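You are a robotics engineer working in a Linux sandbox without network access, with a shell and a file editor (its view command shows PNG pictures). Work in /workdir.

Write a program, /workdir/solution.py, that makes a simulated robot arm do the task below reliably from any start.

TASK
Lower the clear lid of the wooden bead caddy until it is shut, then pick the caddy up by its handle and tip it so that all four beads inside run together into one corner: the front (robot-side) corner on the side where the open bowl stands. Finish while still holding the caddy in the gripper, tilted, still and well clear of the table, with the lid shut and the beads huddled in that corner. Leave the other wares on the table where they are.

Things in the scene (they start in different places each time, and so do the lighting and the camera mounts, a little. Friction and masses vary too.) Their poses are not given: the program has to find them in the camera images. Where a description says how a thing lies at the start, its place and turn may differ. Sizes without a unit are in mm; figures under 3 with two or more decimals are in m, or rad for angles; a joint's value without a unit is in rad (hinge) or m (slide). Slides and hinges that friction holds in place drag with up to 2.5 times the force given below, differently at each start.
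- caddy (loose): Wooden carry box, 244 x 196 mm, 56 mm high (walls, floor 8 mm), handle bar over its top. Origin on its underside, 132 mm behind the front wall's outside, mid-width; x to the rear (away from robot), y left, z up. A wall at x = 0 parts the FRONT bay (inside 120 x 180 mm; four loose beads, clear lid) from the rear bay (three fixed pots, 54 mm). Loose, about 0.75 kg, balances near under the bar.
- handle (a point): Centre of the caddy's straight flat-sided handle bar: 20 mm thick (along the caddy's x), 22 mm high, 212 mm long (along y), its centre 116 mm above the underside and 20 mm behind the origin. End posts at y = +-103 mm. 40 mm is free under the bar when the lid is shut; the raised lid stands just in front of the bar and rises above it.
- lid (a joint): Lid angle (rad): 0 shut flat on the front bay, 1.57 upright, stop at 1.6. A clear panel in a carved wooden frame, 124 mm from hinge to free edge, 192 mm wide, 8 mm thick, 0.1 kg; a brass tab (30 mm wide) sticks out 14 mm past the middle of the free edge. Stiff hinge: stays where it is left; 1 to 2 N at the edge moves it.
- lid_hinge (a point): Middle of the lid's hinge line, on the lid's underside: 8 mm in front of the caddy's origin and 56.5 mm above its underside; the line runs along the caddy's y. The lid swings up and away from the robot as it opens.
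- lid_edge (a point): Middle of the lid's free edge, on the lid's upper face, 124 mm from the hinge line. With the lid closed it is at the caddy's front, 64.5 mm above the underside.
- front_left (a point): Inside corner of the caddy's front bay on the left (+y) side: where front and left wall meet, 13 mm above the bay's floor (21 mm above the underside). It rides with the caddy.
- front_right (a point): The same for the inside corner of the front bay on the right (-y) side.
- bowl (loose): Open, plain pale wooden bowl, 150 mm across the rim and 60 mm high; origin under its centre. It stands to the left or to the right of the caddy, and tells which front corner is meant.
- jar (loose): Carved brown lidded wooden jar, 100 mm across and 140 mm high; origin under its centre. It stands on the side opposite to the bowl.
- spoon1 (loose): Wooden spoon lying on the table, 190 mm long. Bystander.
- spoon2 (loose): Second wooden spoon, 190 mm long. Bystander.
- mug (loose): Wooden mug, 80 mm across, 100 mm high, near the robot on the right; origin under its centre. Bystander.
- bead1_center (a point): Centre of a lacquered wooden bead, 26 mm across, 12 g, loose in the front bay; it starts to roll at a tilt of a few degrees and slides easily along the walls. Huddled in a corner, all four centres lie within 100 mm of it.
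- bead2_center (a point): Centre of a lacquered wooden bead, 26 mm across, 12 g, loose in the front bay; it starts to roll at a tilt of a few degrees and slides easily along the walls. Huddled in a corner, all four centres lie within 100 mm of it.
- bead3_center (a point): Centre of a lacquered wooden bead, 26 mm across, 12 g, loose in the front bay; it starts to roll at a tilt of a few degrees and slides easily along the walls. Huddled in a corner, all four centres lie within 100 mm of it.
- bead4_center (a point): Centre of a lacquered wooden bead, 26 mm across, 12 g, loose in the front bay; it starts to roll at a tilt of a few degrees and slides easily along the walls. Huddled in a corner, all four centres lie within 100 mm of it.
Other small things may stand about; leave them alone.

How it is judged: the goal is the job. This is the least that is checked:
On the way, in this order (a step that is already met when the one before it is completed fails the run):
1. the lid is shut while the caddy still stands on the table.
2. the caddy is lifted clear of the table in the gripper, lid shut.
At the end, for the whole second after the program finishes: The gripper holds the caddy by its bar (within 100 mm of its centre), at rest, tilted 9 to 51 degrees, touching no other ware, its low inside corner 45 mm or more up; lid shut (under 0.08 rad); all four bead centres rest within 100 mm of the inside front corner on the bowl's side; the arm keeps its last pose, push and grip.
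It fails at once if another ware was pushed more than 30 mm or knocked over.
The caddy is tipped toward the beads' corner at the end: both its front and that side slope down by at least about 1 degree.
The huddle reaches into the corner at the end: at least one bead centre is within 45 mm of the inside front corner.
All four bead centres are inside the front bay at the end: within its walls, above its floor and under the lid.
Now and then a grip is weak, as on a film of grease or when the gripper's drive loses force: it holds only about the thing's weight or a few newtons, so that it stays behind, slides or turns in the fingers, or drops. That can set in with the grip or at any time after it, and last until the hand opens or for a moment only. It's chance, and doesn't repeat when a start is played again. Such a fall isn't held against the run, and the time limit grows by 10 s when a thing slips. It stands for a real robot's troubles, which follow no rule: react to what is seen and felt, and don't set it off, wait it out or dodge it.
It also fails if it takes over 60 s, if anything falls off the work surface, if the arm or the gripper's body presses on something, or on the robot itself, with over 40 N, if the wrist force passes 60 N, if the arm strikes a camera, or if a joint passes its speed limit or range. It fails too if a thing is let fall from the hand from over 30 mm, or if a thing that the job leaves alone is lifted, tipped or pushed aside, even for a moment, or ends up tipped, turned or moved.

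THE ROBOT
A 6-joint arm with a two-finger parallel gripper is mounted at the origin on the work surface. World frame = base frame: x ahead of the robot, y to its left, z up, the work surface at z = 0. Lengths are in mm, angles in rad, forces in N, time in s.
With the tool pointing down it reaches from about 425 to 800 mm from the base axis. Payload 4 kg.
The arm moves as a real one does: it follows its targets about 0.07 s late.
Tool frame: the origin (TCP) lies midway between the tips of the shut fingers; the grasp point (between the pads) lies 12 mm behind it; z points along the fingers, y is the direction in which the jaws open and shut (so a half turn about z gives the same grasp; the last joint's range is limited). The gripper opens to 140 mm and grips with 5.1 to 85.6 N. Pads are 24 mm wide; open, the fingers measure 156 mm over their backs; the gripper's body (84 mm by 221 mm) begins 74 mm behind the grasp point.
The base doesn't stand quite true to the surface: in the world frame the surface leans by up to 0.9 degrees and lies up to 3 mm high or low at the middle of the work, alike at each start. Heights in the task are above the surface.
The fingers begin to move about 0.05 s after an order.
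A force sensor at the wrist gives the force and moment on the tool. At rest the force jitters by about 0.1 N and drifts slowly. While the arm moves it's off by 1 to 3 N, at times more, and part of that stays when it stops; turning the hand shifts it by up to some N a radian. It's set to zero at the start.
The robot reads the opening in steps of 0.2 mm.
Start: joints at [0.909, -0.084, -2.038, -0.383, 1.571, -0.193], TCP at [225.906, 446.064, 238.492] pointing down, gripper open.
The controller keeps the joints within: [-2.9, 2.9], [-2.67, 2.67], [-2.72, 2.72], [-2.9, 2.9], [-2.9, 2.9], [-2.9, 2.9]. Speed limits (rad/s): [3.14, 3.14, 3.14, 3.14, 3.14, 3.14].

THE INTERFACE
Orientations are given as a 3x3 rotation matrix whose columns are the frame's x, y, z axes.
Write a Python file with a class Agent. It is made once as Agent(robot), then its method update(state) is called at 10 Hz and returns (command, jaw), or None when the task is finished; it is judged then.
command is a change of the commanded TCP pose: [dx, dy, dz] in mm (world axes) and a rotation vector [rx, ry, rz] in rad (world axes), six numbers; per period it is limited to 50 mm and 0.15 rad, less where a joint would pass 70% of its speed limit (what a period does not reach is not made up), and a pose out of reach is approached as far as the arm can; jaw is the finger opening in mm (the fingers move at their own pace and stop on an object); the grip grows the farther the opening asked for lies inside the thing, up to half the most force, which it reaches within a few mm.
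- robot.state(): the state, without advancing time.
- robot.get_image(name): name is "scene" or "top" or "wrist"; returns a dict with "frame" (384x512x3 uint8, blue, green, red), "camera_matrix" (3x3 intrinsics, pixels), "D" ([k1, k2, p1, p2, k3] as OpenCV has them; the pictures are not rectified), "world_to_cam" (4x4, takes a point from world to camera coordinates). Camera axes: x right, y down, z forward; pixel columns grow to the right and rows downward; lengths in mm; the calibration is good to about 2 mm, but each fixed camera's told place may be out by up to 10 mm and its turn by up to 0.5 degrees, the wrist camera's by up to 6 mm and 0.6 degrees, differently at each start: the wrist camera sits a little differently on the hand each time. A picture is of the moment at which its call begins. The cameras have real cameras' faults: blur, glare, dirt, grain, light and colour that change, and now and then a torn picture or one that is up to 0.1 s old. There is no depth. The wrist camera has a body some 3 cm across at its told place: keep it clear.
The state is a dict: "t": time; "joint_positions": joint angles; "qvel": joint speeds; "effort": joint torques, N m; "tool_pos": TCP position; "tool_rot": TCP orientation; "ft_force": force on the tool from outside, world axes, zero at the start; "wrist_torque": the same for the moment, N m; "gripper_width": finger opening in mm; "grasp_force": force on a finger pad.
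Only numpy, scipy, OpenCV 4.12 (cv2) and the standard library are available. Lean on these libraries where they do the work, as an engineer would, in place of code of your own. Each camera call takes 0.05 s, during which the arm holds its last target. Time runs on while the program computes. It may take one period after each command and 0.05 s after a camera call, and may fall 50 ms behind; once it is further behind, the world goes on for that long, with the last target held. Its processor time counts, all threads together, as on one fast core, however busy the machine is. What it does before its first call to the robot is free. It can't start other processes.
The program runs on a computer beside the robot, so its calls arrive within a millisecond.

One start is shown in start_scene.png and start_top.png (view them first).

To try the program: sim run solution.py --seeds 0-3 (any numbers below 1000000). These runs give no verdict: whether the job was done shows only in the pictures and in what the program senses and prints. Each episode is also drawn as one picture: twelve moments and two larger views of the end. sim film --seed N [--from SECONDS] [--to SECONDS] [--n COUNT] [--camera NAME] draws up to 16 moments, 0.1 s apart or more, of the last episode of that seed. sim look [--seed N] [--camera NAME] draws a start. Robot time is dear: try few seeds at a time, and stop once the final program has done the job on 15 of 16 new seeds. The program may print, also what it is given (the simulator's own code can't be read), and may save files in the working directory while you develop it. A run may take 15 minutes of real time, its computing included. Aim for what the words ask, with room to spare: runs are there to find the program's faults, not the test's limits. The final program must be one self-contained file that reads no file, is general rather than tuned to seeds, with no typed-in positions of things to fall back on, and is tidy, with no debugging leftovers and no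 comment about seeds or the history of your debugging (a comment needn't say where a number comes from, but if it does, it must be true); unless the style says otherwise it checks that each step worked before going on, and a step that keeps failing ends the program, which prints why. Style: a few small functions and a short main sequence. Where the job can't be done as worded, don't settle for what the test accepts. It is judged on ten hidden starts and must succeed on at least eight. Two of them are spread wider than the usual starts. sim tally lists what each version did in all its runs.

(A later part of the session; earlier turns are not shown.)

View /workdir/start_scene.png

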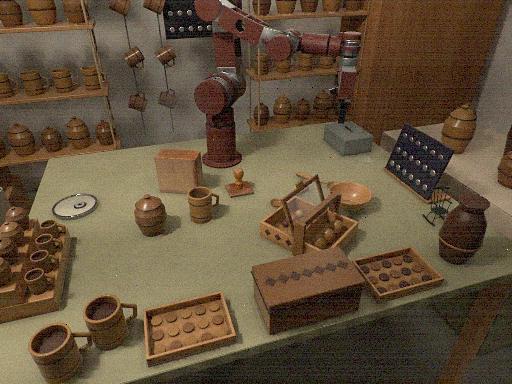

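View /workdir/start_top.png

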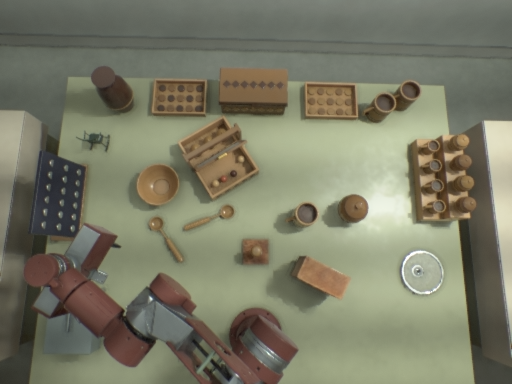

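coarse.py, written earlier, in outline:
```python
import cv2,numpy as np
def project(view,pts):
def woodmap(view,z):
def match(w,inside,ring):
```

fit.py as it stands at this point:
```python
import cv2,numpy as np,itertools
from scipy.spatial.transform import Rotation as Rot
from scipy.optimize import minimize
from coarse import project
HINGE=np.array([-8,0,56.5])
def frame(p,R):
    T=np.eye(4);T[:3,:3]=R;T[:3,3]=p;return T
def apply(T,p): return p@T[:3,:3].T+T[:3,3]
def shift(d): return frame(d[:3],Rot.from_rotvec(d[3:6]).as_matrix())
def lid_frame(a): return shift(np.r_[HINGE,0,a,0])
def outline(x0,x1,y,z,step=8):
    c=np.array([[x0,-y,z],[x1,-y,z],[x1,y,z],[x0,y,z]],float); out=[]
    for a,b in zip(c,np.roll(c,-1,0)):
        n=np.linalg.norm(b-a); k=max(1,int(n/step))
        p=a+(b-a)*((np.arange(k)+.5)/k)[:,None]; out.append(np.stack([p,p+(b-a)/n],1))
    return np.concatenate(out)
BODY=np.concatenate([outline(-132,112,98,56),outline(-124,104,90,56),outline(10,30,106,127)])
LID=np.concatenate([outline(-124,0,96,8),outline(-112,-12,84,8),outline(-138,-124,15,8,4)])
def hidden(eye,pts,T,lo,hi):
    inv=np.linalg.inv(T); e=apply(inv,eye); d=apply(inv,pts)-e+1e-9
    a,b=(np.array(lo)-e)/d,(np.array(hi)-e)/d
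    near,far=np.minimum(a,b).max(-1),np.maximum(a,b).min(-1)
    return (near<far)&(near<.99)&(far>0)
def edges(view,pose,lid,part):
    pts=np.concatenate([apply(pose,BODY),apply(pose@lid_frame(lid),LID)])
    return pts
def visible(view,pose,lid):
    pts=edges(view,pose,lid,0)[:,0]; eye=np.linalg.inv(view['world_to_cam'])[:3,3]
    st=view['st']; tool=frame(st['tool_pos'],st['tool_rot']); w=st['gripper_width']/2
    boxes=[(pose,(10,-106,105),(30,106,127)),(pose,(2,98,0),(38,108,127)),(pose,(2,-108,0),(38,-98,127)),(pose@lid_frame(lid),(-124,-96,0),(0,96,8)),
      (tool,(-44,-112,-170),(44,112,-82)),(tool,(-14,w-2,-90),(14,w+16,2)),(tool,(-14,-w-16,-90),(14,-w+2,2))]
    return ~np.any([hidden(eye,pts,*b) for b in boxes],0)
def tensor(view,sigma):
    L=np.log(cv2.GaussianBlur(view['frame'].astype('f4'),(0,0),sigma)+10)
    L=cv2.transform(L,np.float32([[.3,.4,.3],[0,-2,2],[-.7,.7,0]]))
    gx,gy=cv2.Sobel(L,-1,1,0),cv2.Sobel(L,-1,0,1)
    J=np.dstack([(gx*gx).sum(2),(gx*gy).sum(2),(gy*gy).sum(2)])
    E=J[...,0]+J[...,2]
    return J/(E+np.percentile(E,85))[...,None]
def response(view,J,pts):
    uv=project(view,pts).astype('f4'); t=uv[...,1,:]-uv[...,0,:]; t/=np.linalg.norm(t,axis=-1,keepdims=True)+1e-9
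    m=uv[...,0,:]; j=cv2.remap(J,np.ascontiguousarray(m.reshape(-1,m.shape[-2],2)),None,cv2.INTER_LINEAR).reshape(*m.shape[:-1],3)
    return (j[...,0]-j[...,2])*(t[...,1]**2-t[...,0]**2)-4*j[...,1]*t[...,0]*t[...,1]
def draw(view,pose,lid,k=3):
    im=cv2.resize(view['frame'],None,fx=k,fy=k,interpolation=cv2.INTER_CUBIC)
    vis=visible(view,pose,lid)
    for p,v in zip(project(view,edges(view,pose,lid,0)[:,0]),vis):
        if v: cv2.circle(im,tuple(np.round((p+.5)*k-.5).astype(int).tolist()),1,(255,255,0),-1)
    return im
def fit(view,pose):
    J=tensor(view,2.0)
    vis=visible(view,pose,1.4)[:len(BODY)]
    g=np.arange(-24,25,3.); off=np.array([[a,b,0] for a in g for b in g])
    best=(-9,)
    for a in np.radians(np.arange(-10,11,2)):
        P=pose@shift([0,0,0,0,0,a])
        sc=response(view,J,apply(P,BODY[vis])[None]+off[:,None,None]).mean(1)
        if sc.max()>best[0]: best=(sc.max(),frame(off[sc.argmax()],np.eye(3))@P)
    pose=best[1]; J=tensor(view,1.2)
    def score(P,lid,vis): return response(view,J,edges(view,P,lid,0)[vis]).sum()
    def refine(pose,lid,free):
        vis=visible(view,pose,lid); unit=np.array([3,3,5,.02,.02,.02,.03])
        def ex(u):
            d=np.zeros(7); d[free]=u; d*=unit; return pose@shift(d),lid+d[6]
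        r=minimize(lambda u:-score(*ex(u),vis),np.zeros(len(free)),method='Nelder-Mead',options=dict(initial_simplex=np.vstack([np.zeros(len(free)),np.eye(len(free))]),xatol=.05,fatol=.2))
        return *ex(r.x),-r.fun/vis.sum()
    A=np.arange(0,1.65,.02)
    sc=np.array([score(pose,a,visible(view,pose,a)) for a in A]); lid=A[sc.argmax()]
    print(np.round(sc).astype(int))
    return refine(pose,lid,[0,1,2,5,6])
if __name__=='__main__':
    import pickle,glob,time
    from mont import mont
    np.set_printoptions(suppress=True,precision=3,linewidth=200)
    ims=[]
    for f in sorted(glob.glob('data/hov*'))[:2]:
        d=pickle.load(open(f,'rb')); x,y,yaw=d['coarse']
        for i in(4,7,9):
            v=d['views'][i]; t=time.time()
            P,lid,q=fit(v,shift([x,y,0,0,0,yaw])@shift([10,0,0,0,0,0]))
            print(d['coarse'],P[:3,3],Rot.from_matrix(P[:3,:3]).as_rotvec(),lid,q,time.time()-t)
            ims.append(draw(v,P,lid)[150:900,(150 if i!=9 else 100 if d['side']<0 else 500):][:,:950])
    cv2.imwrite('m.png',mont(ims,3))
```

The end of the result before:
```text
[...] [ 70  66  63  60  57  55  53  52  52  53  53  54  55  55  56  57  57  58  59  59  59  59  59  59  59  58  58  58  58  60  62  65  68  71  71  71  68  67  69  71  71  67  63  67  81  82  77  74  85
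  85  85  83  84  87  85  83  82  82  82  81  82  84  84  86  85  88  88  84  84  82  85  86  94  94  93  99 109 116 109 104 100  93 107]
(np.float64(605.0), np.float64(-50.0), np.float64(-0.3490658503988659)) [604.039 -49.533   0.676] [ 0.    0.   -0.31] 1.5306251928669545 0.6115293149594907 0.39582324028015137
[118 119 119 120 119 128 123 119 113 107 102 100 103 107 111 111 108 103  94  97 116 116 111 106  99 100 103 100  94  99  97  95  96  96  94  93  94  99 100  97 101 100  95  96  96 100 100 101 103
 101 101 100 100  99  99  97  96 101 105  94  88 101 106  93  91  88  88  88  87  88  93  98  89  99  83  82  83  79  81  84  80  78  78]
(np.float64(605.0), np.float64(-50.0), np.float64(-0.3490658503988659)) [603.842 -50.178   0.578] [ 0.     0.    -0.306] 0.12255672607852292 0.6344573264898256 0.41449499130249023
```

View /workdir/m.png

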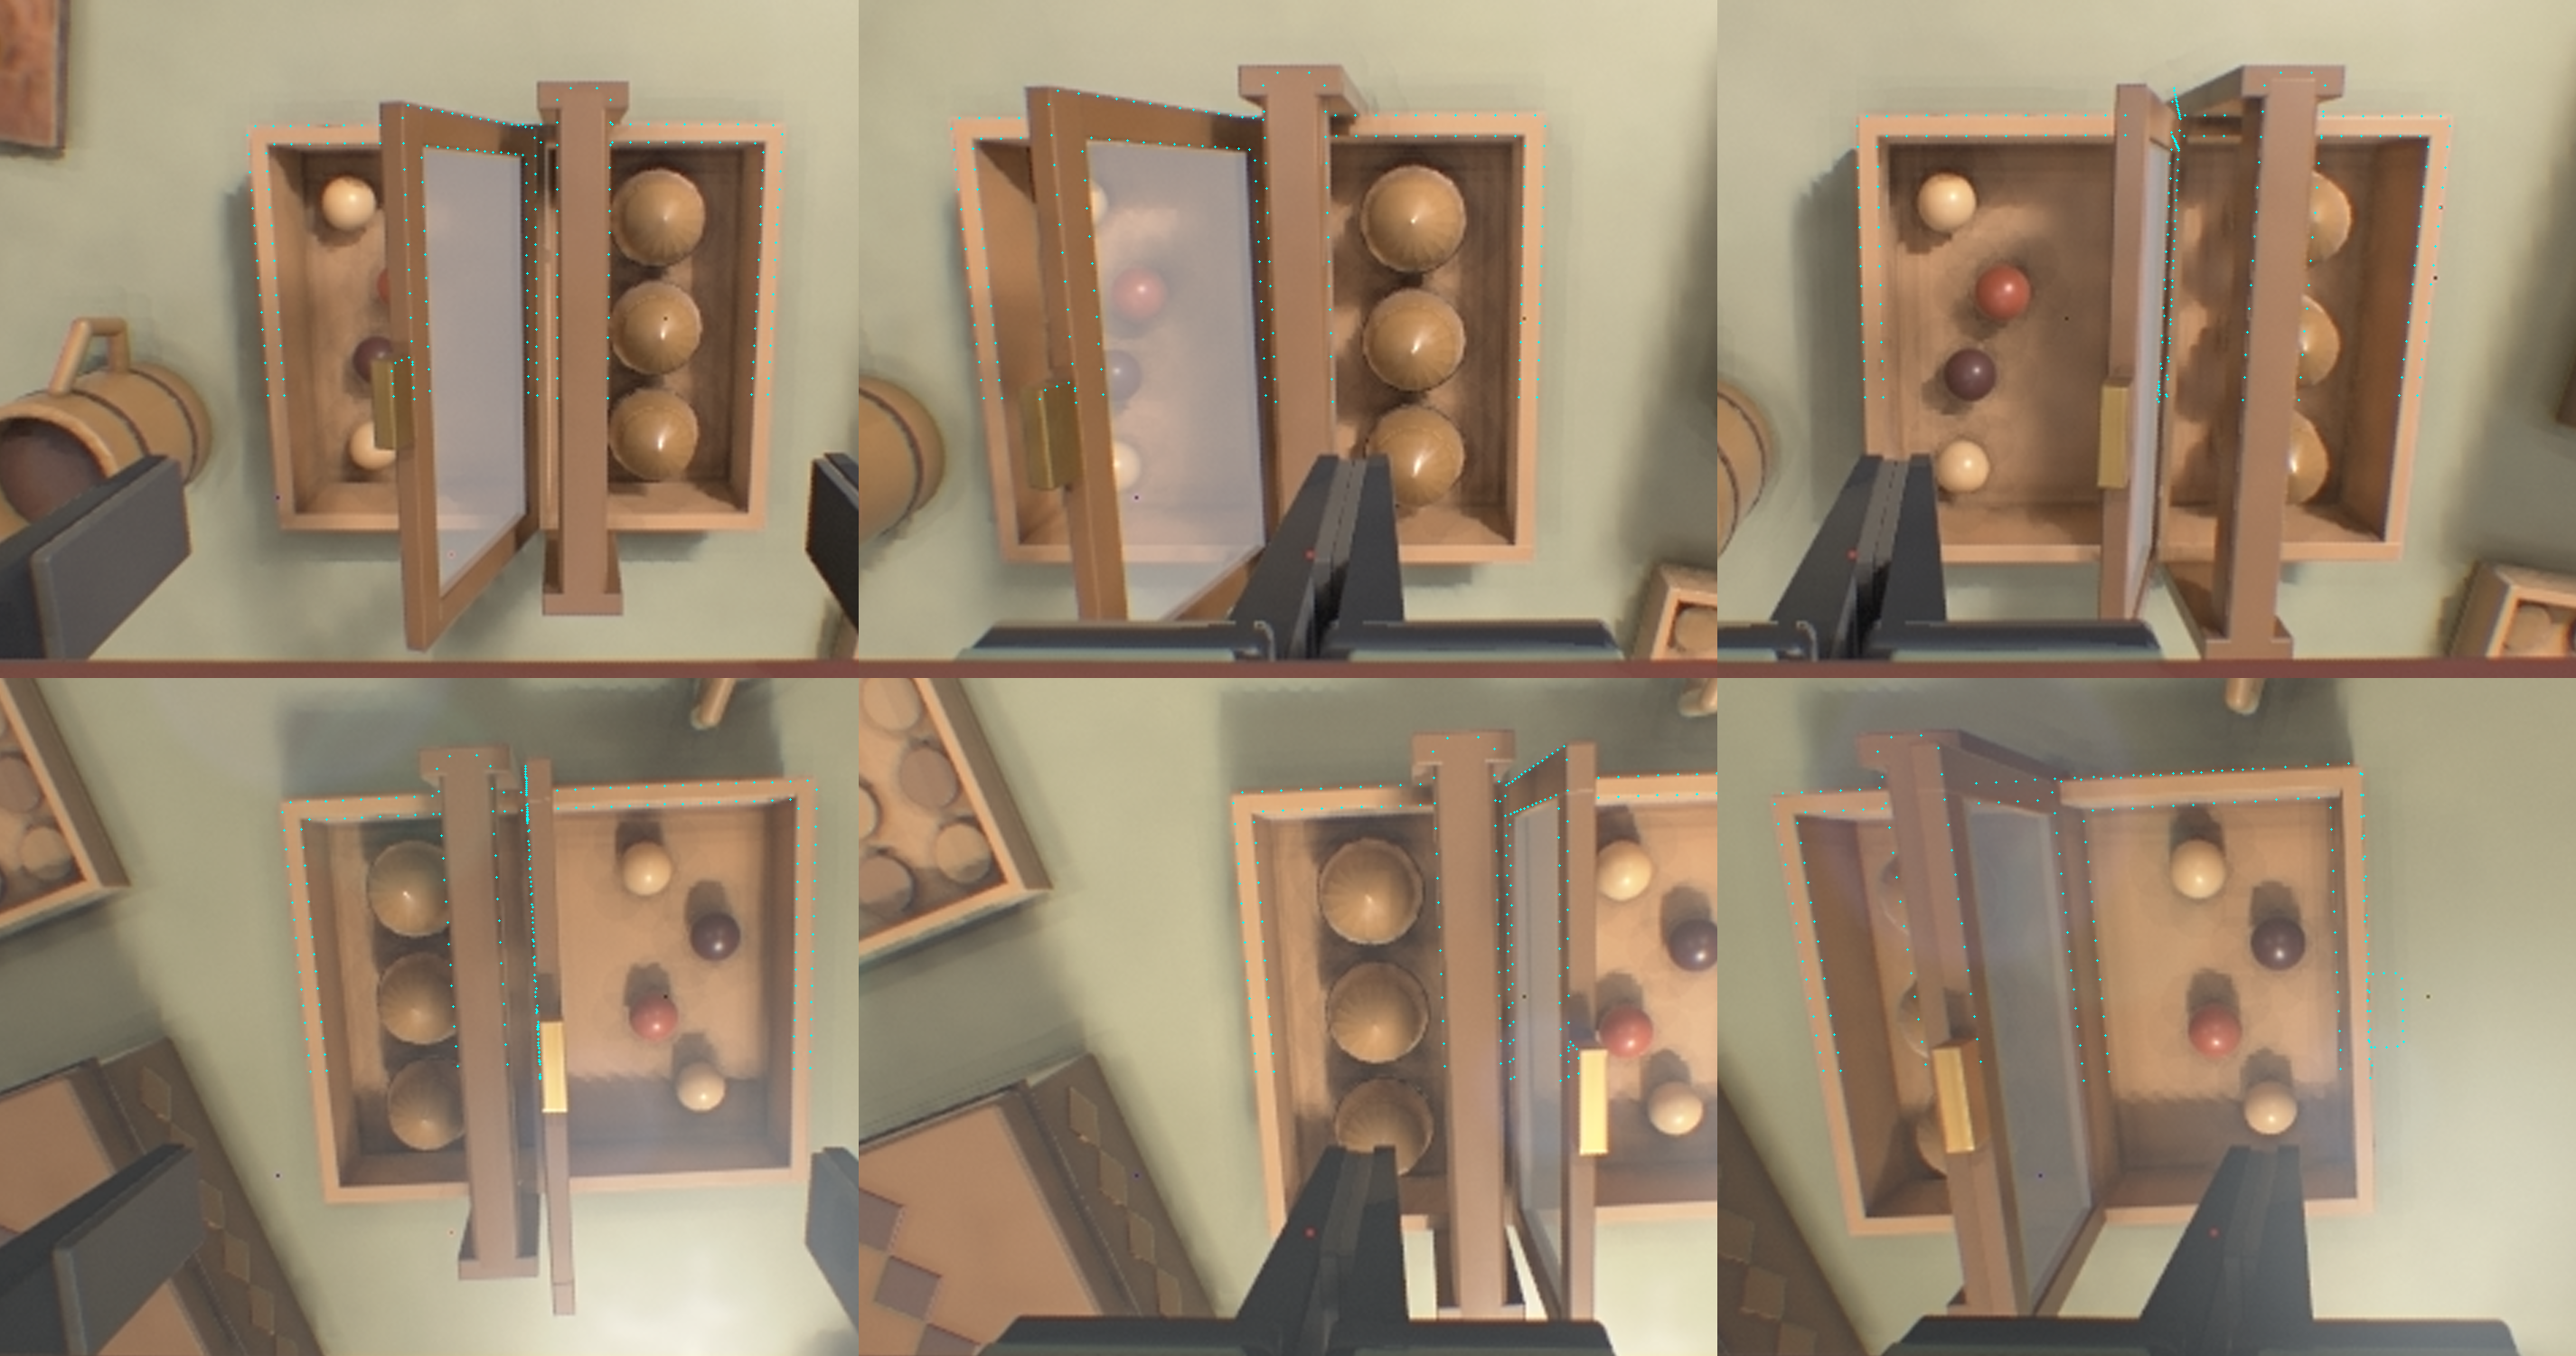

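```bash
cd /workdir; cat > fk.py <<'E'
import pickle,glob,numpy as np
from scipy.optimize import least_squares
L=[s for f in sorted(glob.glob('data/hov*')) for s in pickle.load(open(f,'rb'))['log']]
q=np.array([s['joint_positions'] for s in L]);p=np.array([s['tool_pos'] for s in L]);z=np.array([s['tool_rot'][:,2] for s in L])
def fk(k,q,z):
    a2,a3,d5,d4,h,lt,o=k
    t2=q[:,1];t3=t2-q[:,2];t4=t3+q[:,3]
    r=o+a2*np.sin(t2)+a3*np.sin(t3)+d5*np.sin(t4); zz=h+a2*np.cos(t2)+a3*np.cos(t3)+d5*np.cos(t4)
    c,s=np.cos(q[:,0]),np.sin(q[:,0])
    return np.c_[r*c-d4*s,r*s+d4*c,zz]+lt*z
r=least_squares(lambda k:(fk(k,q,z)-p).ravel(),[400,400,100,100,200,300,0]);print(r.x,np.abs(r.fun).max())
for R in(340,380,425,500,750,800):
  for Z in(60,270):
    def f(u):
        P=fk(r.x,np.array([[0,u[0],u[1],np.pi/2-u[0]+u[1],0,0]]),np.array([[0,0,-1]]))[0];return[np.hypot(*P[:2])-R,P[2]-Z]
    s=least_squares(f,[0,-2]);print(R,Z,s.x.round(2),round(np.pi/2-s.x[0]+s.x[1],2),round(s.cost,2))
E
python3 fk.py
python3 - <<'E'
import pickle,glob,cv2,numpy as np
d=pickle.load(open(sorted(glob.glob('/workdir/data/hov*'))[1],'rb'))
v=d['views']
cv2.imwrite('/workdir/m.png',np.hstack([cv2.resize(v[1]['frame'][100:260,120:320],None,fx=5,fy=5,interpolation=cv2.INTER_CUBIC),cv2.resize(v[0]['frame'][180:340,200:400],None,fx=5,fy=5,interpolation=cv2.INTER_CUBIC)]))
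E
```

View /workdir/m.png

```text
[3.15510000e+02 3.12820000e+02 2.27060000e+02 9.56600000e+01
 3.01550000e+02 2.60470000e+02 1.60882924e-12] 1.2505552149377763e-12
340 60 [-0.   -2.82] -1.25 0.0
340 270 [-0.74 -2.32] -0.01 0.0
380 60 [ 0.11 -2.69] -1.23 0.0
380 270 [-0.57 -2.26] -0.12 0.0
425 60 [ 0.22 -2.53] -1.18 0.0
425 270 [-0.39 -2.16] -0.2 0.0
500 60 [ 0.37 -2.27] -1.07 0.0
500 270 [-0.12 -1.96] -0.27 0.0
750 60 [ 0.93 -1.21] -0.57 0.0
750 270 [ 0.7 -0.9] -0.04 0.0
800 60 [ 1.1  -0.89] -0.41 0.0
800 270 [ 0.96 -0.46] 0.15 0.0
```

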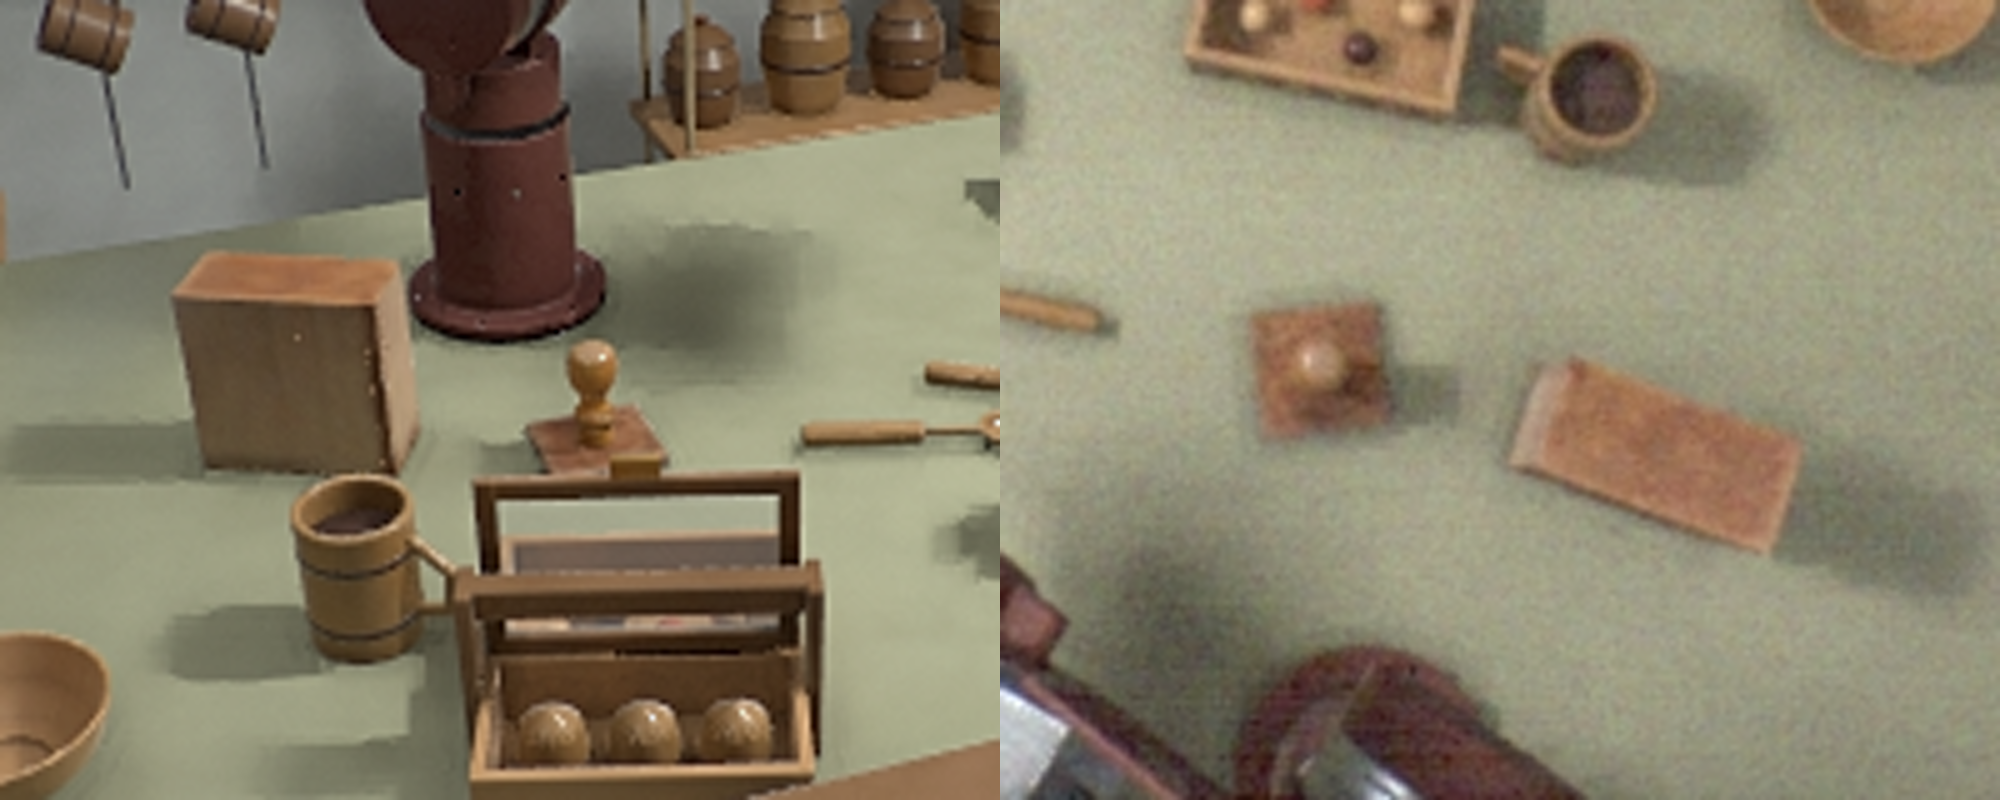

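```bash
cd /workdir; python3 - <<'E'
import pickle,glob,numpy as np
from scipy.optimize import least_squares
from coarse import project
v=pickle.load(open(sorted(glob.glob('data/hov*'))[1],'rb'))['views'][1]
for b,t in(((199,194),(195,161)),((160.5,193),(155,159)),((239.4,188),(238,168))):
    print(least_squares(lambda u:np.r_[project(v,np.array([u[0],u[1],0]))-b,project(v,u)-t],[300,0,100]).x)
E
```

```text
[ 268.66055367 -144.64634672  142.71363596]
[ 213.69872084 -282.34526742  146.91905661]
[277.09528833  12.96405431  89.61310483]
```

```bash
cd /workdir; cat > solution.py <<'E'
"""Shut the bead caddy's lid, lift the caddy by its bar and tip the beads toward the bowl.

The top camera gives the caddy's rough place and the bowl's side. A wire frame fitted to wrist
pictures gives the caddy's pose and lid angle, on the table and in the hand. Poses are 4x4
matrices (mm, rad). Arm actions are generators that yield one command per control period.
"""
import cv2
import numpy as np
from numpy.linalg import inv, norm
from scipy.optimize import minimize
from scipy.spatial.transform import Rotation

PERIOD = 0.1
TRIES = 4

# The caddy, in its own frame.
MIDDLE = (-10, 0, 28)
HINGE = (-8, 0, 56.5)
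BAR_X, BAR_THICKNESS = 20, 20
FRONT_WALL_X, SIDE_WALL_Y, BEAD_Z, BEAD_RADIUS = -124, 90, 21, 13
BOWL_RADIUS = 75

# The hand.
OPEN, AJAR, CLOSED = 140, 70, 0
TIP_HALF_THICKNESS = 8
CLEAR_ROWS = 275            # lower in the wrist picture the gripper's body is in the way
WRIST_RANGE = 2.5           # of the last joint, with room left for tipping

# The plan.
HOVER_Z, GRASP_Z = 245, 96
PUSH_RADIUS = 116           # from the hinge: on the lid's wooden frame
PUSH_LEAN = 0.09            # raises the end of the gripper's body that overhangs other wares
PRESS_FORCE, JAM_FORCE, MIN_WEIGHT = 10, 25, 4
LID_SHUT = 0.08
TILTS = np.radians([21, 27, 33])
CLEARANCE = 60              # under the tipped caddy's lowest corner
MIN_FIT = 0.3


class Failed(Exception):
    """A step cannot be completed."""


class Slipped(Exception):
    """The grip on the bar gave way."""


# ---------------------------------------------------------------- geometry

def pose(xyz=(0, 0, 0), rotvec=(0, 0, 0)):
    T = np.eye(4)
    T[:3, :3], T[:3, 3] = Rotation.from_rotvec(rotvec).as_matrix(), xyz
    return T


def apply(T, points):
    return np.asarray(points, float) @ T[:3, :3].T + T[:3, 3]


def turn(T, pivot, rotvec):
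    """T turned about a point of its own frame."""
    return T @ pose(pivot, rotvec) @ pose(-np.asarray(pivot))


def rotation_between(A, B):
    return Rotation.from_matrix(B[:3, :3] @ A[:3, :3].T).as_rotvec()


def heading(T):
    return np.arctan2(T[1, 0], T[0, 0])


def lid_pose(caddy, angle):
    return caddy @ pose(HINGE, (0, angle, 0))


def project(view, points):
    """Pixels of world points (cv2.projectPoints is too slow for whole pose searches)."""
    p = apply(view["world_to_cam"], points)
    x, y = p[..., 0] / p[..., 2], p[..., 1] / p[..., 2]
    k1, k2, p1, p2, k3 = view["D"]
    r = x * x + y * y
    radial = 1 + r * (k1 + r * (k2 + r * k3))
    K = view["camera_matrix"]
    u = K[0, 0] * (x * radial + 2 * p1 * x * y + p2 * (r + 2 * x * x)) + K[0, 2]
    v = K[1, 1] * (y * radial + 2 * p2 * x * y + p1 * (r + 2 * y * y)) + K[1, 2]
    return np.stack([u, v], -1).astype(np.float32)


def sample(image, pixels):
    values = cv2.remap(image, np.ascontiguousarray(pixels.reshape(-1, pixels.shape[-2], 2)),
                       None, cv2.INTER_LINEAR)
    return values.reshape(pixels.shape[:-1] + image.shape[2:])


def log_colour(view, blur):
    return np.log(cv2.GaussianBlur(view["frame"].astype(np.float32), (0, 0), blur) + 10)


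# ---------------------------------------------------------------- top camera

def survey(view):
    """Rough pose of the caddy, and the bowl's side (+1 left, -1 right)."""
    cell = 5.0
    x, y = np.mgrid[250:950:cell, -720:720:cell]
    redness = sample(log_colour(view, 1) @ np.float32([-0.2, -0.8, 1]),
                     project(view, np.dstack([x, y, np.full_like(x, 50)])))
    table, wares = np.percentile(redness, [40, 90])
    wood = np.clip((redness - table) / (0.45 * (wares - table)), 0, 1)
    a, b = np.mgrid[-38:39, -38:39] * cell

    def best_match(distance, inside, outside, allowed):
        """Best place for a shape with wood just inside its outline and none just outside."""
        inner, outer = (-inside < distance) & (distance < 0), (0 < distance) & (distance < outside)
        score = cv2.filter2D(wood, -1, inner / inner.sum() - outer / outer.sum(),
                             borderType=cv2.BORDER_CONSTANT) * allowed
        i = score.argmax()
        return score.flat[i], x.flat[i], y.flat[i]

    def box(yaw):
        c, s = np.cos(yaw), np.sin(yaw)
        return np.maximum(abs(c * a + s * b) - 124, abs(c * b - s * a) - 100)

    reachable = (np.hypot(x, y) < 800) & (abs(y) < 450)
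    score, cx, cy, yaw = max(best_match(box(yaw), 40, 24, reachable) + (yaw,)
                             for yaw in np.radians(np.arange(-75, 76, 5)))
    beside = (np.hypot(x - cx, y - cy) > 170) & (x < 830)
    left, right = (best_match(np.hypot(a, b) - BOWL_RADIUS, 16, 16,
                              beside & (side * (y - cy) > 100))[0] for side in (1, -1))
    print(f"survey: caddy match {score:.2f}, bowl match left {left:.2f} right {right:.2f}")
    if score < 0.35 or abs(left - right) < 0.05:
        raise Failed("the top camera does not show the caddy and the bowl clearly")
    return pose((cx, cy, 0), (0, 0, yaw)) @ pose((-MIDDLE[0], 0, 0)), 1 if left > right else -1


# ---------------------------------------------------------------- wrist camera

def outline(x0, x1, y0, y1, z, step=7):
    """Edge elements round a level rectangle; each is a point and a second one 1 mm along."""
    corners = np.array([[x0, y0, z], [x1, y0, z], [x1, y1, z], [x0, y1, z]], float)
    elements = []
    for a, b in zip(corners, np.roll(corners, -1, 0)):
        n = max(1, round(norm(b - a) / step))
        points = a + np.outer((np.arange(n) + 0.5) / n, b - a)
        elements.append(np.stack([points, points + (b - a) / norm(b - a)], 1))
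    return np.concatenate(elements)


BODY_EDGES = np.concatenate([
    outline(-132, 112, -98, 98, 56), outline(-124, 104, -90, 90, 56),       # rim
    outline(10, 30, -108, 108, 127),                                        # bar
    outline(2, 38, 98, 108, 127), outline(2, 38, -108, -98, 127)])          # posts
LID_EDGES = np.concatenate([
    outline(-124, 0, -96, 96, 8), outline(-124, 0, -96, 96, 0),             # frame
    outline(-110, -14, -82, 82, 8), outline(-138, -124, -15, 15, 8)])       # window, tab
BODY_BOXES = [((10, -106, 105), (30, 106, 127)), ((2, 98, 0), (38, 108, 127)),
              ((2, -108, 0), (38, -98, 127))]
LID_BOX = ((-124, -96, 0), (0, 96, 8))


def caddy_edges(caddy, lid):
    return np.concatenate([apply(caddy, BODY_EDGES), apply(lid_pose(caddy, lid), LID_EDGES)])


def in_sight(view, points, boxes):
    """Which points are hidden neither by the hand nor by the (pose, low, high) boxes."""
    eye, gap = inv(view["world_to_cam"])[:3, 3], view["width"] / 2
    fingers = [(view["tool"], (-14, y, -90), (14, y + 18, 2)) for y in (gap - 2, -gap - 16)]
    seen = project(view, points)[:, 1] < CLEAR_ROWS
    for T, low, high in boxes + fingers:
        start = apply(inv(T), eye)
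        ray = apply(inv(T), points) - start + 1e-9
        a, b = (low - start) / ray, (high - start) / ray
        enter, leave = np.minimum(a, b).max(1), np.maximum(a, b).min(1)
        seen &= (enter > leave) | (enter > 0.99)
    return seen


def visible_edges(view, caddy, lid):
    boxes = [(caddy, *box) for box in BODY_BOXES] + [(lid_pose(caddy, lid), *LID_BOX)]
    return in_sight(view, caddy_edges(caddy, lid)[:, 0], boxes)


def edge_field(view, blur):
    """Doubled-angle direction of the colour gradient, of length near 1 on any clear edge."""
    channels = cv2.transform(log_colour(view, blur),
                             np.float32([[0.3, 0.4, 0.3], [0, -2, 2], [-0.7, 0.7, 0]]))
    gx, gy = cv2.Sobel(channels, -1, 1, 0), cv2.Sobel(channels, -1, 0, 1)
    xx, xy, yy = (cv2.transform(g, np.ones((1, 3))) for g in (gx * gx, gx * gy, gy * gy))
    energy = xx + yy
    return np.dstack([yy - xx, -2 * xy]) / (energy + np.percentile(energy, 85) + 1e-9)[..., None]


def edge_support(view, field, edges):
    """Per edge element: how well the picture shows it (-1 to 1), and its length in pixels."""
    pixels = project(view, edges)
    du, dv = np.moveaxis(pixels[..., 1, :] - pixels[..., 0, :], -1, 0)
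    f = sample(field, pixels[..., 0, :])
    squared = du * du + dv * dv + 1e-9
    return (f[..., 0] * (du * du - dv * dv) + f[..., 1] * 2 * du * dv) / squared, np.sqrt(squared)


def best_guess(view, guesses, edges):
    """The pose among the guesses that lays the edges best on the picture."""
    placed = edges @ guesses[:, None, :3, :3].swapaxes(-1, -2) + guesses[:, None, None, :3, 3]
    return guesses[edge_support(view, edge_field(view, 2), placed)[0].mean(1).argmax()]


def fit_score(view, field, caddy, lid, seen):
    support, length = edge_support(view, field, caddy_edges(caddy, lid)[seen])
    return (support - 0.25) @ length


def refine(view, field, caddy, lid, free):
    """Polish the listed ones of x, y, z, roll, pitch, yaw, lid. Returns caddy, lid, quality."""
    seen = visible_edges(view, caddy, lid)
    steps = np.diag([3, 3, 4, 0.03, 0.03, 0.02, 0.03])[free]

    def moved(u):
        d = u @ steps
        return turn(caddy @ pose(d[:3]), (0, 0, 80), d[3:6]), lid + d[6]

    simplex = np.vstack([np.zeros(len(free)), np.eye(len(free))])
    best = minimize(lambda u: -fit_score(view, field, *moved(u), seen), simplex[0],
                    method="Nelder-Mead",
                    options=dict(initial_simplex=simplex, xatol=0.08, fatol=0.3, maxfev=400))
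    caddy, lid = moved(best.x)
    return caddy, lid, edge_support(view, field, caddy_edges(caddy, lid)[seen])[0].mean()


def fit_standing(view, guess):
    """Pose, lid angle and fit quality of a caddy that stands near the guess."""
    shifts = np.arange(-32, 33, 4)
    guesses = np.array([pose((dx, dy, 0)) for dx in shifts for dy in shifts])[:, None] @ np.array(
        [guess @ pose(rotvec=(0, 0, a)) for a in np.radians(np.arange(-12, 13, 2))])
    seen = visible_edges(view, guess, np.pi / 2)[:len(BODY_EDGES)]
    caddy = best_guess(view, guesses.reshape(-1, 4, 4), BODY_EDGES[seen][::2])
    field = edge_field(view, 1.2)
    for _ in range(2):
        lid = max(np.arange(0, 1.63, 0.025), key=lambda a: fit_score(
            view, field, caddy, a, visible_edges(view, caddy, a)))
        caddy, lid, quality = refine(view, field, caddy, lid, [0, 1, 2, 5, 6])
    return caddy, lid, quality


def fit_held(view, guess):
    """The same for a shut caddy that may have slid or swung between the pads."""
    guesses = np.array([turn(guess @ pose((0, dy, dz)), (BAR_X, 0, 116), (roll, 0, 0))
                        for dy in np.arange(-12, 13, 3) for dz in np.arange(-16, 5, 4)
                        for roll in np.radians(np.arange(-24, 25, 3))])
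    edges = caddy_edges(np.eye(4), 0)[visible_edges(view, guess, 0)]
    caddy = best_guess(view, guesses, edges[::2])
    return refine(view, edge_field(view, 1.2), caddy, 0, [0, 1, 2, 3, 4, 5, 6])


def stray_beads(view, caddy, side):
    return 0


# ---------------------------------------------------------------- the arm

class Arm:
    """Sensing and smooth motion."""

    def __init__(self, robot):
        self.robot, self.state, self.jaw = robot, None, OPEN
        self.zero = np.zeros(3)

    @property
    def tool(self):
        T = pose(self.state["tool_pos"])
        T[:3, :3] = self.state["tool_rot"]
        return T

    @property
    def force(self):
        return self.state["ft_force"] - self.zero

    def picture(self, camera):
        """The median of three frames, against grain and torn pictures."""
        views = [self.robot.get_image(camera) for _ in range(3)]
        a, b, c = (view["frame"] for view in views)
        frame = np.maximum(np.minimum(a, b), np.minimum(np.maximum(a, b), c))
        return dict(views[1], frame=frame, tool=self.tool, width=self.state["gripper_width"])

    def wait(self, seconds):
        for _ in range(round(seconds / PERIOD)):
            yield np.zeros(6)

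    def tare(self):
        readings = []
        for command in self.wait(0.3):
            yield command
            readings.append(self.state["ft_force"])
        self.zero = np.mean(readings, 0)

    def set_jaw(self, width):
        self.jaw = width
        for _ in range(30):
            before = self.state["gripper_width"]
            yield from self.wait(0.2)
            if abs(self.state["gripper_width"] - before) < 0.5:
                return

    def follow(self, path, seconds, stop=None, ease=True):
        """Trace path(0..1) from where the arm is. Returns True if stop() ended it early."""
        u = np.linspace(0, 1, int(np.ceil(seconds / PERIOD)) + 1)
        poses = [path(s) for s in (u * u * (3 - 2 * u) if ease else u)]
        for A, B in zip(poses, poses[1:]):
            yield np.r_[B[:3, 3] - A[:3, 3], rotation_between(A, B)]
            if stop and stop():
                return True
        for command in self.wait(0.3):
            yield command
            if stop and stop():
                return True
        return False

    def move(self, goal, speed=250, stop=None, rotvec=None):
        start = self.tool
        shift = goal[:3, 3] - start[:3, 3]
        rotvec = rotation_between(start, goal) if rotvec is None else rotvec

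        def path(s):
            T = pose(rotvec=s * rotvec) @ start
            T[:3, 3] = start[:3, 3] + s * shift
            return T

        seconds = 1.5 * max(norm(shift) / speed, norm(rotvec) / 1.3, 0.3)
        return (yield from self.follow(path, seconds, stop))

    def rise_to(self, z):
        yield from self.move(pose((0, 0, max(z - self.tool[2, 3], 0))) @ self.tool)

    def feel_down(self, depth, speed, stop):
        return (yield from self.follow(lambda s: pose((0, 0, -depth * s)), depth / speed, stop,
                                       ease=False))


# ---------------------------------------------------------------- the job

class Agent:
    def __init__(self, robot):
        self.arm = Arm(robot)
        self.caddy = None       # last known pose on the table
        self.grip = None        # the caddy's pose in the tool frame while it is held
        self.side = 0           # the bowl's side: +1 left, -1 right
        self.hand = None        # tool pointing down with the jaws across the bar, caddy frame
        self.steps = self.run()

    def update(self, state):
        self.arm.state = state
        try:
            return next(self.steps), self.arm.jaw
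        except StopIteration:
            print("done: lid shut, caddy held and tipped toward the bowl's corner")
        except Failed as why:
            print(f"giving up: {why}")
        return None

    def run(self):
        yield from self.find_wares()
        yield from self.approach()
        yield from self.look()
        yield from self.shut_lid()
        for _ in range(TRIES):
            try:
                yield from self.grasp()
                yield from self.lift()
                yield from self.gather_beads()
                return
            except Slipped as why:
                print(f"slip: {why}")
            yield from self.put_down()
            if (yield from self.look()) > LID_SHUT:
                yield from self.shut_lid()
        raise Failed("the caddy keeps slipping")

    def tool_at(self, x, z):
        return self.caddy @ pose((x, 0, z)) @ self.hand

    def find_wares(self):
        for remaining in reversed(range(TRIES)):
            try:
                self.caddy, self.side = survey(self.arm.picture("top"))
                return
            except Failed:
                if not remaining:
                    raise
            yield from self.arm.wait(0.5)

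    def approach(self):
        """Go over the caddy, with the wrist camera on the bowl's side if the last joint allows."""
        arm = self.arm
        yield from arm.wait(0.3)
        yield from arm.rise_to(HOVER_Z + 30)
        joints, start = arm.state["joint_positions"], arm.tool
        swing = np.arctan2(*self.caddy[1::-1, 3]) - np.arctan2(*start[1::-1, 3])
        for camera_side in (self.side, -self.side):
            spin = heading(self.caddy) + camera_side * np.pi / 2 - heading(start)
            if abs(joints[5] + swing - spin) < WRIST_RANGE:
                break
        self.hand = pose(rotvec=(0, 0, camera_side * np.pi / 2)) @ pose(rotvec=(np.pi, 0, 0))
        yield from arm.move(self.tool_at(BAR_X, HOVER_Z + 30), 400, rotvec=np.array([0, 0, spin]))

    def look(self):
        """Measure the standing caddy from above and return its lid angle."""
        self.arm.jaw = OPEN
        for dx in (0, 25, -25, 50):
            yield from self.arm.move(self.tool_at(BAR_X + dx, HOVER_Z))
            caddy, lid, quality = fit_standing(self.arm.picture("wrist"), self.caddy)
            print(f"look: caddy at {caddy[:3, 3].round()}, turned {heading(caddy):.2f}, "
                  f"lid {lid:.2f}, fit {quality:.2f}")
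            if quality > MIN_FIT:
                self.caddy = caddy
                return lid
        raise Failed("the wrist camera cannot find the caddy")

    def shut_lid(self):
        for _ in range(TRIES):
            seated = yield from self.sweep_lid()
            if (yield from self.look()) < (2 * LID_SHUT if seated else LID_SHUT / 2):
                return
        raise Failed("the lid does not shut")

    def sweep_lid(self):
        """Push the lid round its hinge with the fingertips. True if it was felt to seat."""
        arm, behind, nearly_shut = self.arm, 1.8, 0.12

        def pushing(angle):
            x, _, z = apply(lid_pose(np.eye(4), angle), (-PUSH_RADIUS, 0, 8))
            return self.caddy @ pose((x + TIP_HALF_THICKNESS, 0, z), (0, PUSH_LEAN, 0)) @ self.hand

        def jammed():
            return norm(arm.force) > JAM_FORCE

        arm.jaw = CLOSED
        yield from arm.move(pose((0, 0, 60)) @ pushing(behind))
        yield from arm.set_jaw(CLOSED)
        yield from arm.tare()
        seated = False
        if not ((yield from arm.move(pushing(behind), 150, jammed)) or (yield from arm.follow(
                lambda s: pushing(behind + s * (nearly_shut - behind)), 3.5, jammed))):
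            pressed = yield from arm.feel_down(28, 12, lambda: arm.force[2] > PRESS_FORCE)
            gap = arm.tool[2, 3] - pushing(0)[2, 3]
            seated = pressed and abs(gap) < 10
            print(f"lid: pressed with {arm.force[2]:.0f} N, {gap:.1f} mm from its shut height")
        yield from arm.rise_to(HOVER_Z - 40)
        return seated

    def grasp(self):
        arm = self.arm
        arm.jaw = AJAR
        yield from arm.move(self.tool_at(BAR_X, GRASP_Z + 50))
        yield from arm.tare()
        if (yield from arm.move(self.tool_at(BAR_X, GRASP_Z), 80,
                                lambda: arm.force[2] > PRESS_FORCE)):
            raise Slipped("a finger landed on something")
        yield from arm.set_jaw(BAR_THICKNESS + 14)
        yield from arm.tare()
        yield from arm.set_jaw(CLOSED)
        self.grip = inv(arm.tool) @ self.caddy
        if not self.bar_in_hand():
            raise Slipped("the fingers did not close on the bar")

    def bar_in_hand(self):
        return abs(self.arm.state["gripper_width"] - BAR_THICKNESS) < 6

    def carry(self, caddy, seconds):
        """Bring the held caddy to a pose, its middle on a straight line. Stops on a slip."""
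        arm = self.arm
        start = arm.tool @ self.grip
        shift = apply(caddy, MIDDLE) - apply(start, MIDDLE)
        rotvec = start[:3, :3].T @ rotation_between(start, caddy)
        return (yield from arm.follow(
            lambda s: pose(s * shift) @ turn(start, MIDDLE, s * rotvec) @ inv(self.grip),
            seconds, lambda: not self.bar_in_hand()))

    def check_hold(self):
        """Feel the weight and see where the caddy sits in the hand. Returns the picture."""
        arm = self.arm
        if not self.bar_in_hand() or -arm.force[2] < MIN_WEIGHT:
            raise Slipped("the caddy's weight is not in the hand")
        view = arm.picture("wrist")
        expected = view["tool"] @ self.grip
        caddy, lid, quality = fit_held(view, expected)
        slid = -apply(inv(expected) @ caddy, (BAR_X, 0, 116))[2] + 116
        turned = norm(rotation_between(expected, caddy))
        print(f"hold: weight {-arm.force[2]:.1f} N, slid {slid:.1f} mm, turned {turned:.2f}, "
              f"lid {lid:.2f}, fit {quality:.2f}")
        return view

    def lift(self):
        yield from self.carry(pose((0, 0, 25)) @ self.caddy, 1.0)
        self.check_hold()

    def gather_beads(self):
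        for tilt in TILTS:
            tipped = turn(self.caddy, MIDDLE, np.array([-self.side, -1, 0]) * tilt / np.sqrt(2))
            lowest = apply(tipped, (-132, self.side * 98, 0))[2]
            yield from self.carry(pose((0, 0, CLEARANCE - lowest)) @ tipped, 2.0)
            yield from self.arm.wait(1.0)
            view = self.check_hold()
            if not stray_beads(view, view["tool"] @ self.grip, self.side):
                return
        raise Failed("the beads do not all run into the corner")

    def put_down(self):
        arm = self.arm
        if self.grip is not None and self.bar_in_hand():
            yield from self.carry(pose((0, 0, 15)) @ self.caddy, 1.5)
            yield from arm.feel_down(30, 20, lambda: arm.force[2] > 0)
        self.grip = None
        yield from arm.set_jaw(AJAR)
        yield from arm.rise_to(HOVER_Z - 40)
E
cat > tail.py <<'E'

import pickle,time
_A=Agent
class Agent(_A):
    def __init__(s,r):
        super().__init__(r); s.log=[]; s.views=[]; s.fn='data/run_%d.pkl'%int(time.time()*1000); print(s.fn)
        pic=s.arm.picture
        def p(c):
            v=pic(c); v.update(name=c,t=s.arm.state['t'],caddy=s.caddy,grip=s.grip,side=s.side); s.views.append(v); return v
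        s.arm.picture=p
    def update(s,st):
        o=super().update(st)
        g=s.steps; names=[]
        while g is not None and hasattr(g,'gi_code'): names.append(g.gi_code.co_name); g=g.gi_yieldfrom
        s.log.append(dict(st,step='/'.join(names[1:]),f=s.arm.force))
        if o is None or 68<st['t'] or 59.5<st['t']<59.7: pickle.dump(dict(log=s.log,views=s.views),open(s.fn,'wb'))
        return o
E
cat > pl.py <<'E'
import pickle,sys,glob,numpy as np
np.set_printoptions(suppress=True,precision=1,linewidth=200)
f=sorted(glob.glob('data/run*'))[int(sys.argv[1])]
a,b=(float(sys.argv[2]),float(sys.argv[3])) if len(sys.argv)>2 else (0,99)
for s in pickle.load(open(f,'rb'))['log']:
    if a<=s['t']<=b: print('%.2f'%s['t'],s['step'],s['tool_pos'],s['f'],(s['wrist_torque']*100),'%.1f %.1f'%(s['gripper_width'],s['grasp_force']))
E
cat solution.py tail.py > dev.py; sim run dev.py --seeds 2
```

```text
seed 2: ran (26.86 s, 0.51 s of it while the program computed)
  peaks (forces smoothed over 0.04 s; joint_speed as a share of its limit): {'wrist_N': 12.97, 'joint_speed': 0.28}
  printed:
    data/run_1799221494558.pkl
    survey: caddy match 0.60, bowl match left 0.30 right 0.56
    look: caddy at [604. -49.   2.], turned -0.30, lid 1.60, fit 0.62
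    lid: pressed with 11 N, -2.7 mm from its shut height
    look: caddy at [590. -45.   2.], turned -0.30, lid -0.01, fit 0.61
    hold: weight 6.5 N, slid 2.2 mm, turned 0.01, lid 0.01, fit 0.73
    hold: weight 6.8 N, slid 0.7 mm, turned 0.01, lid -0.00, fit 0.66
    done: lid shut, caddy held and tipped toward the bowl's corner
seed 2 drawn, picture: /workdir/pics/film_6_2.png
1 run
```

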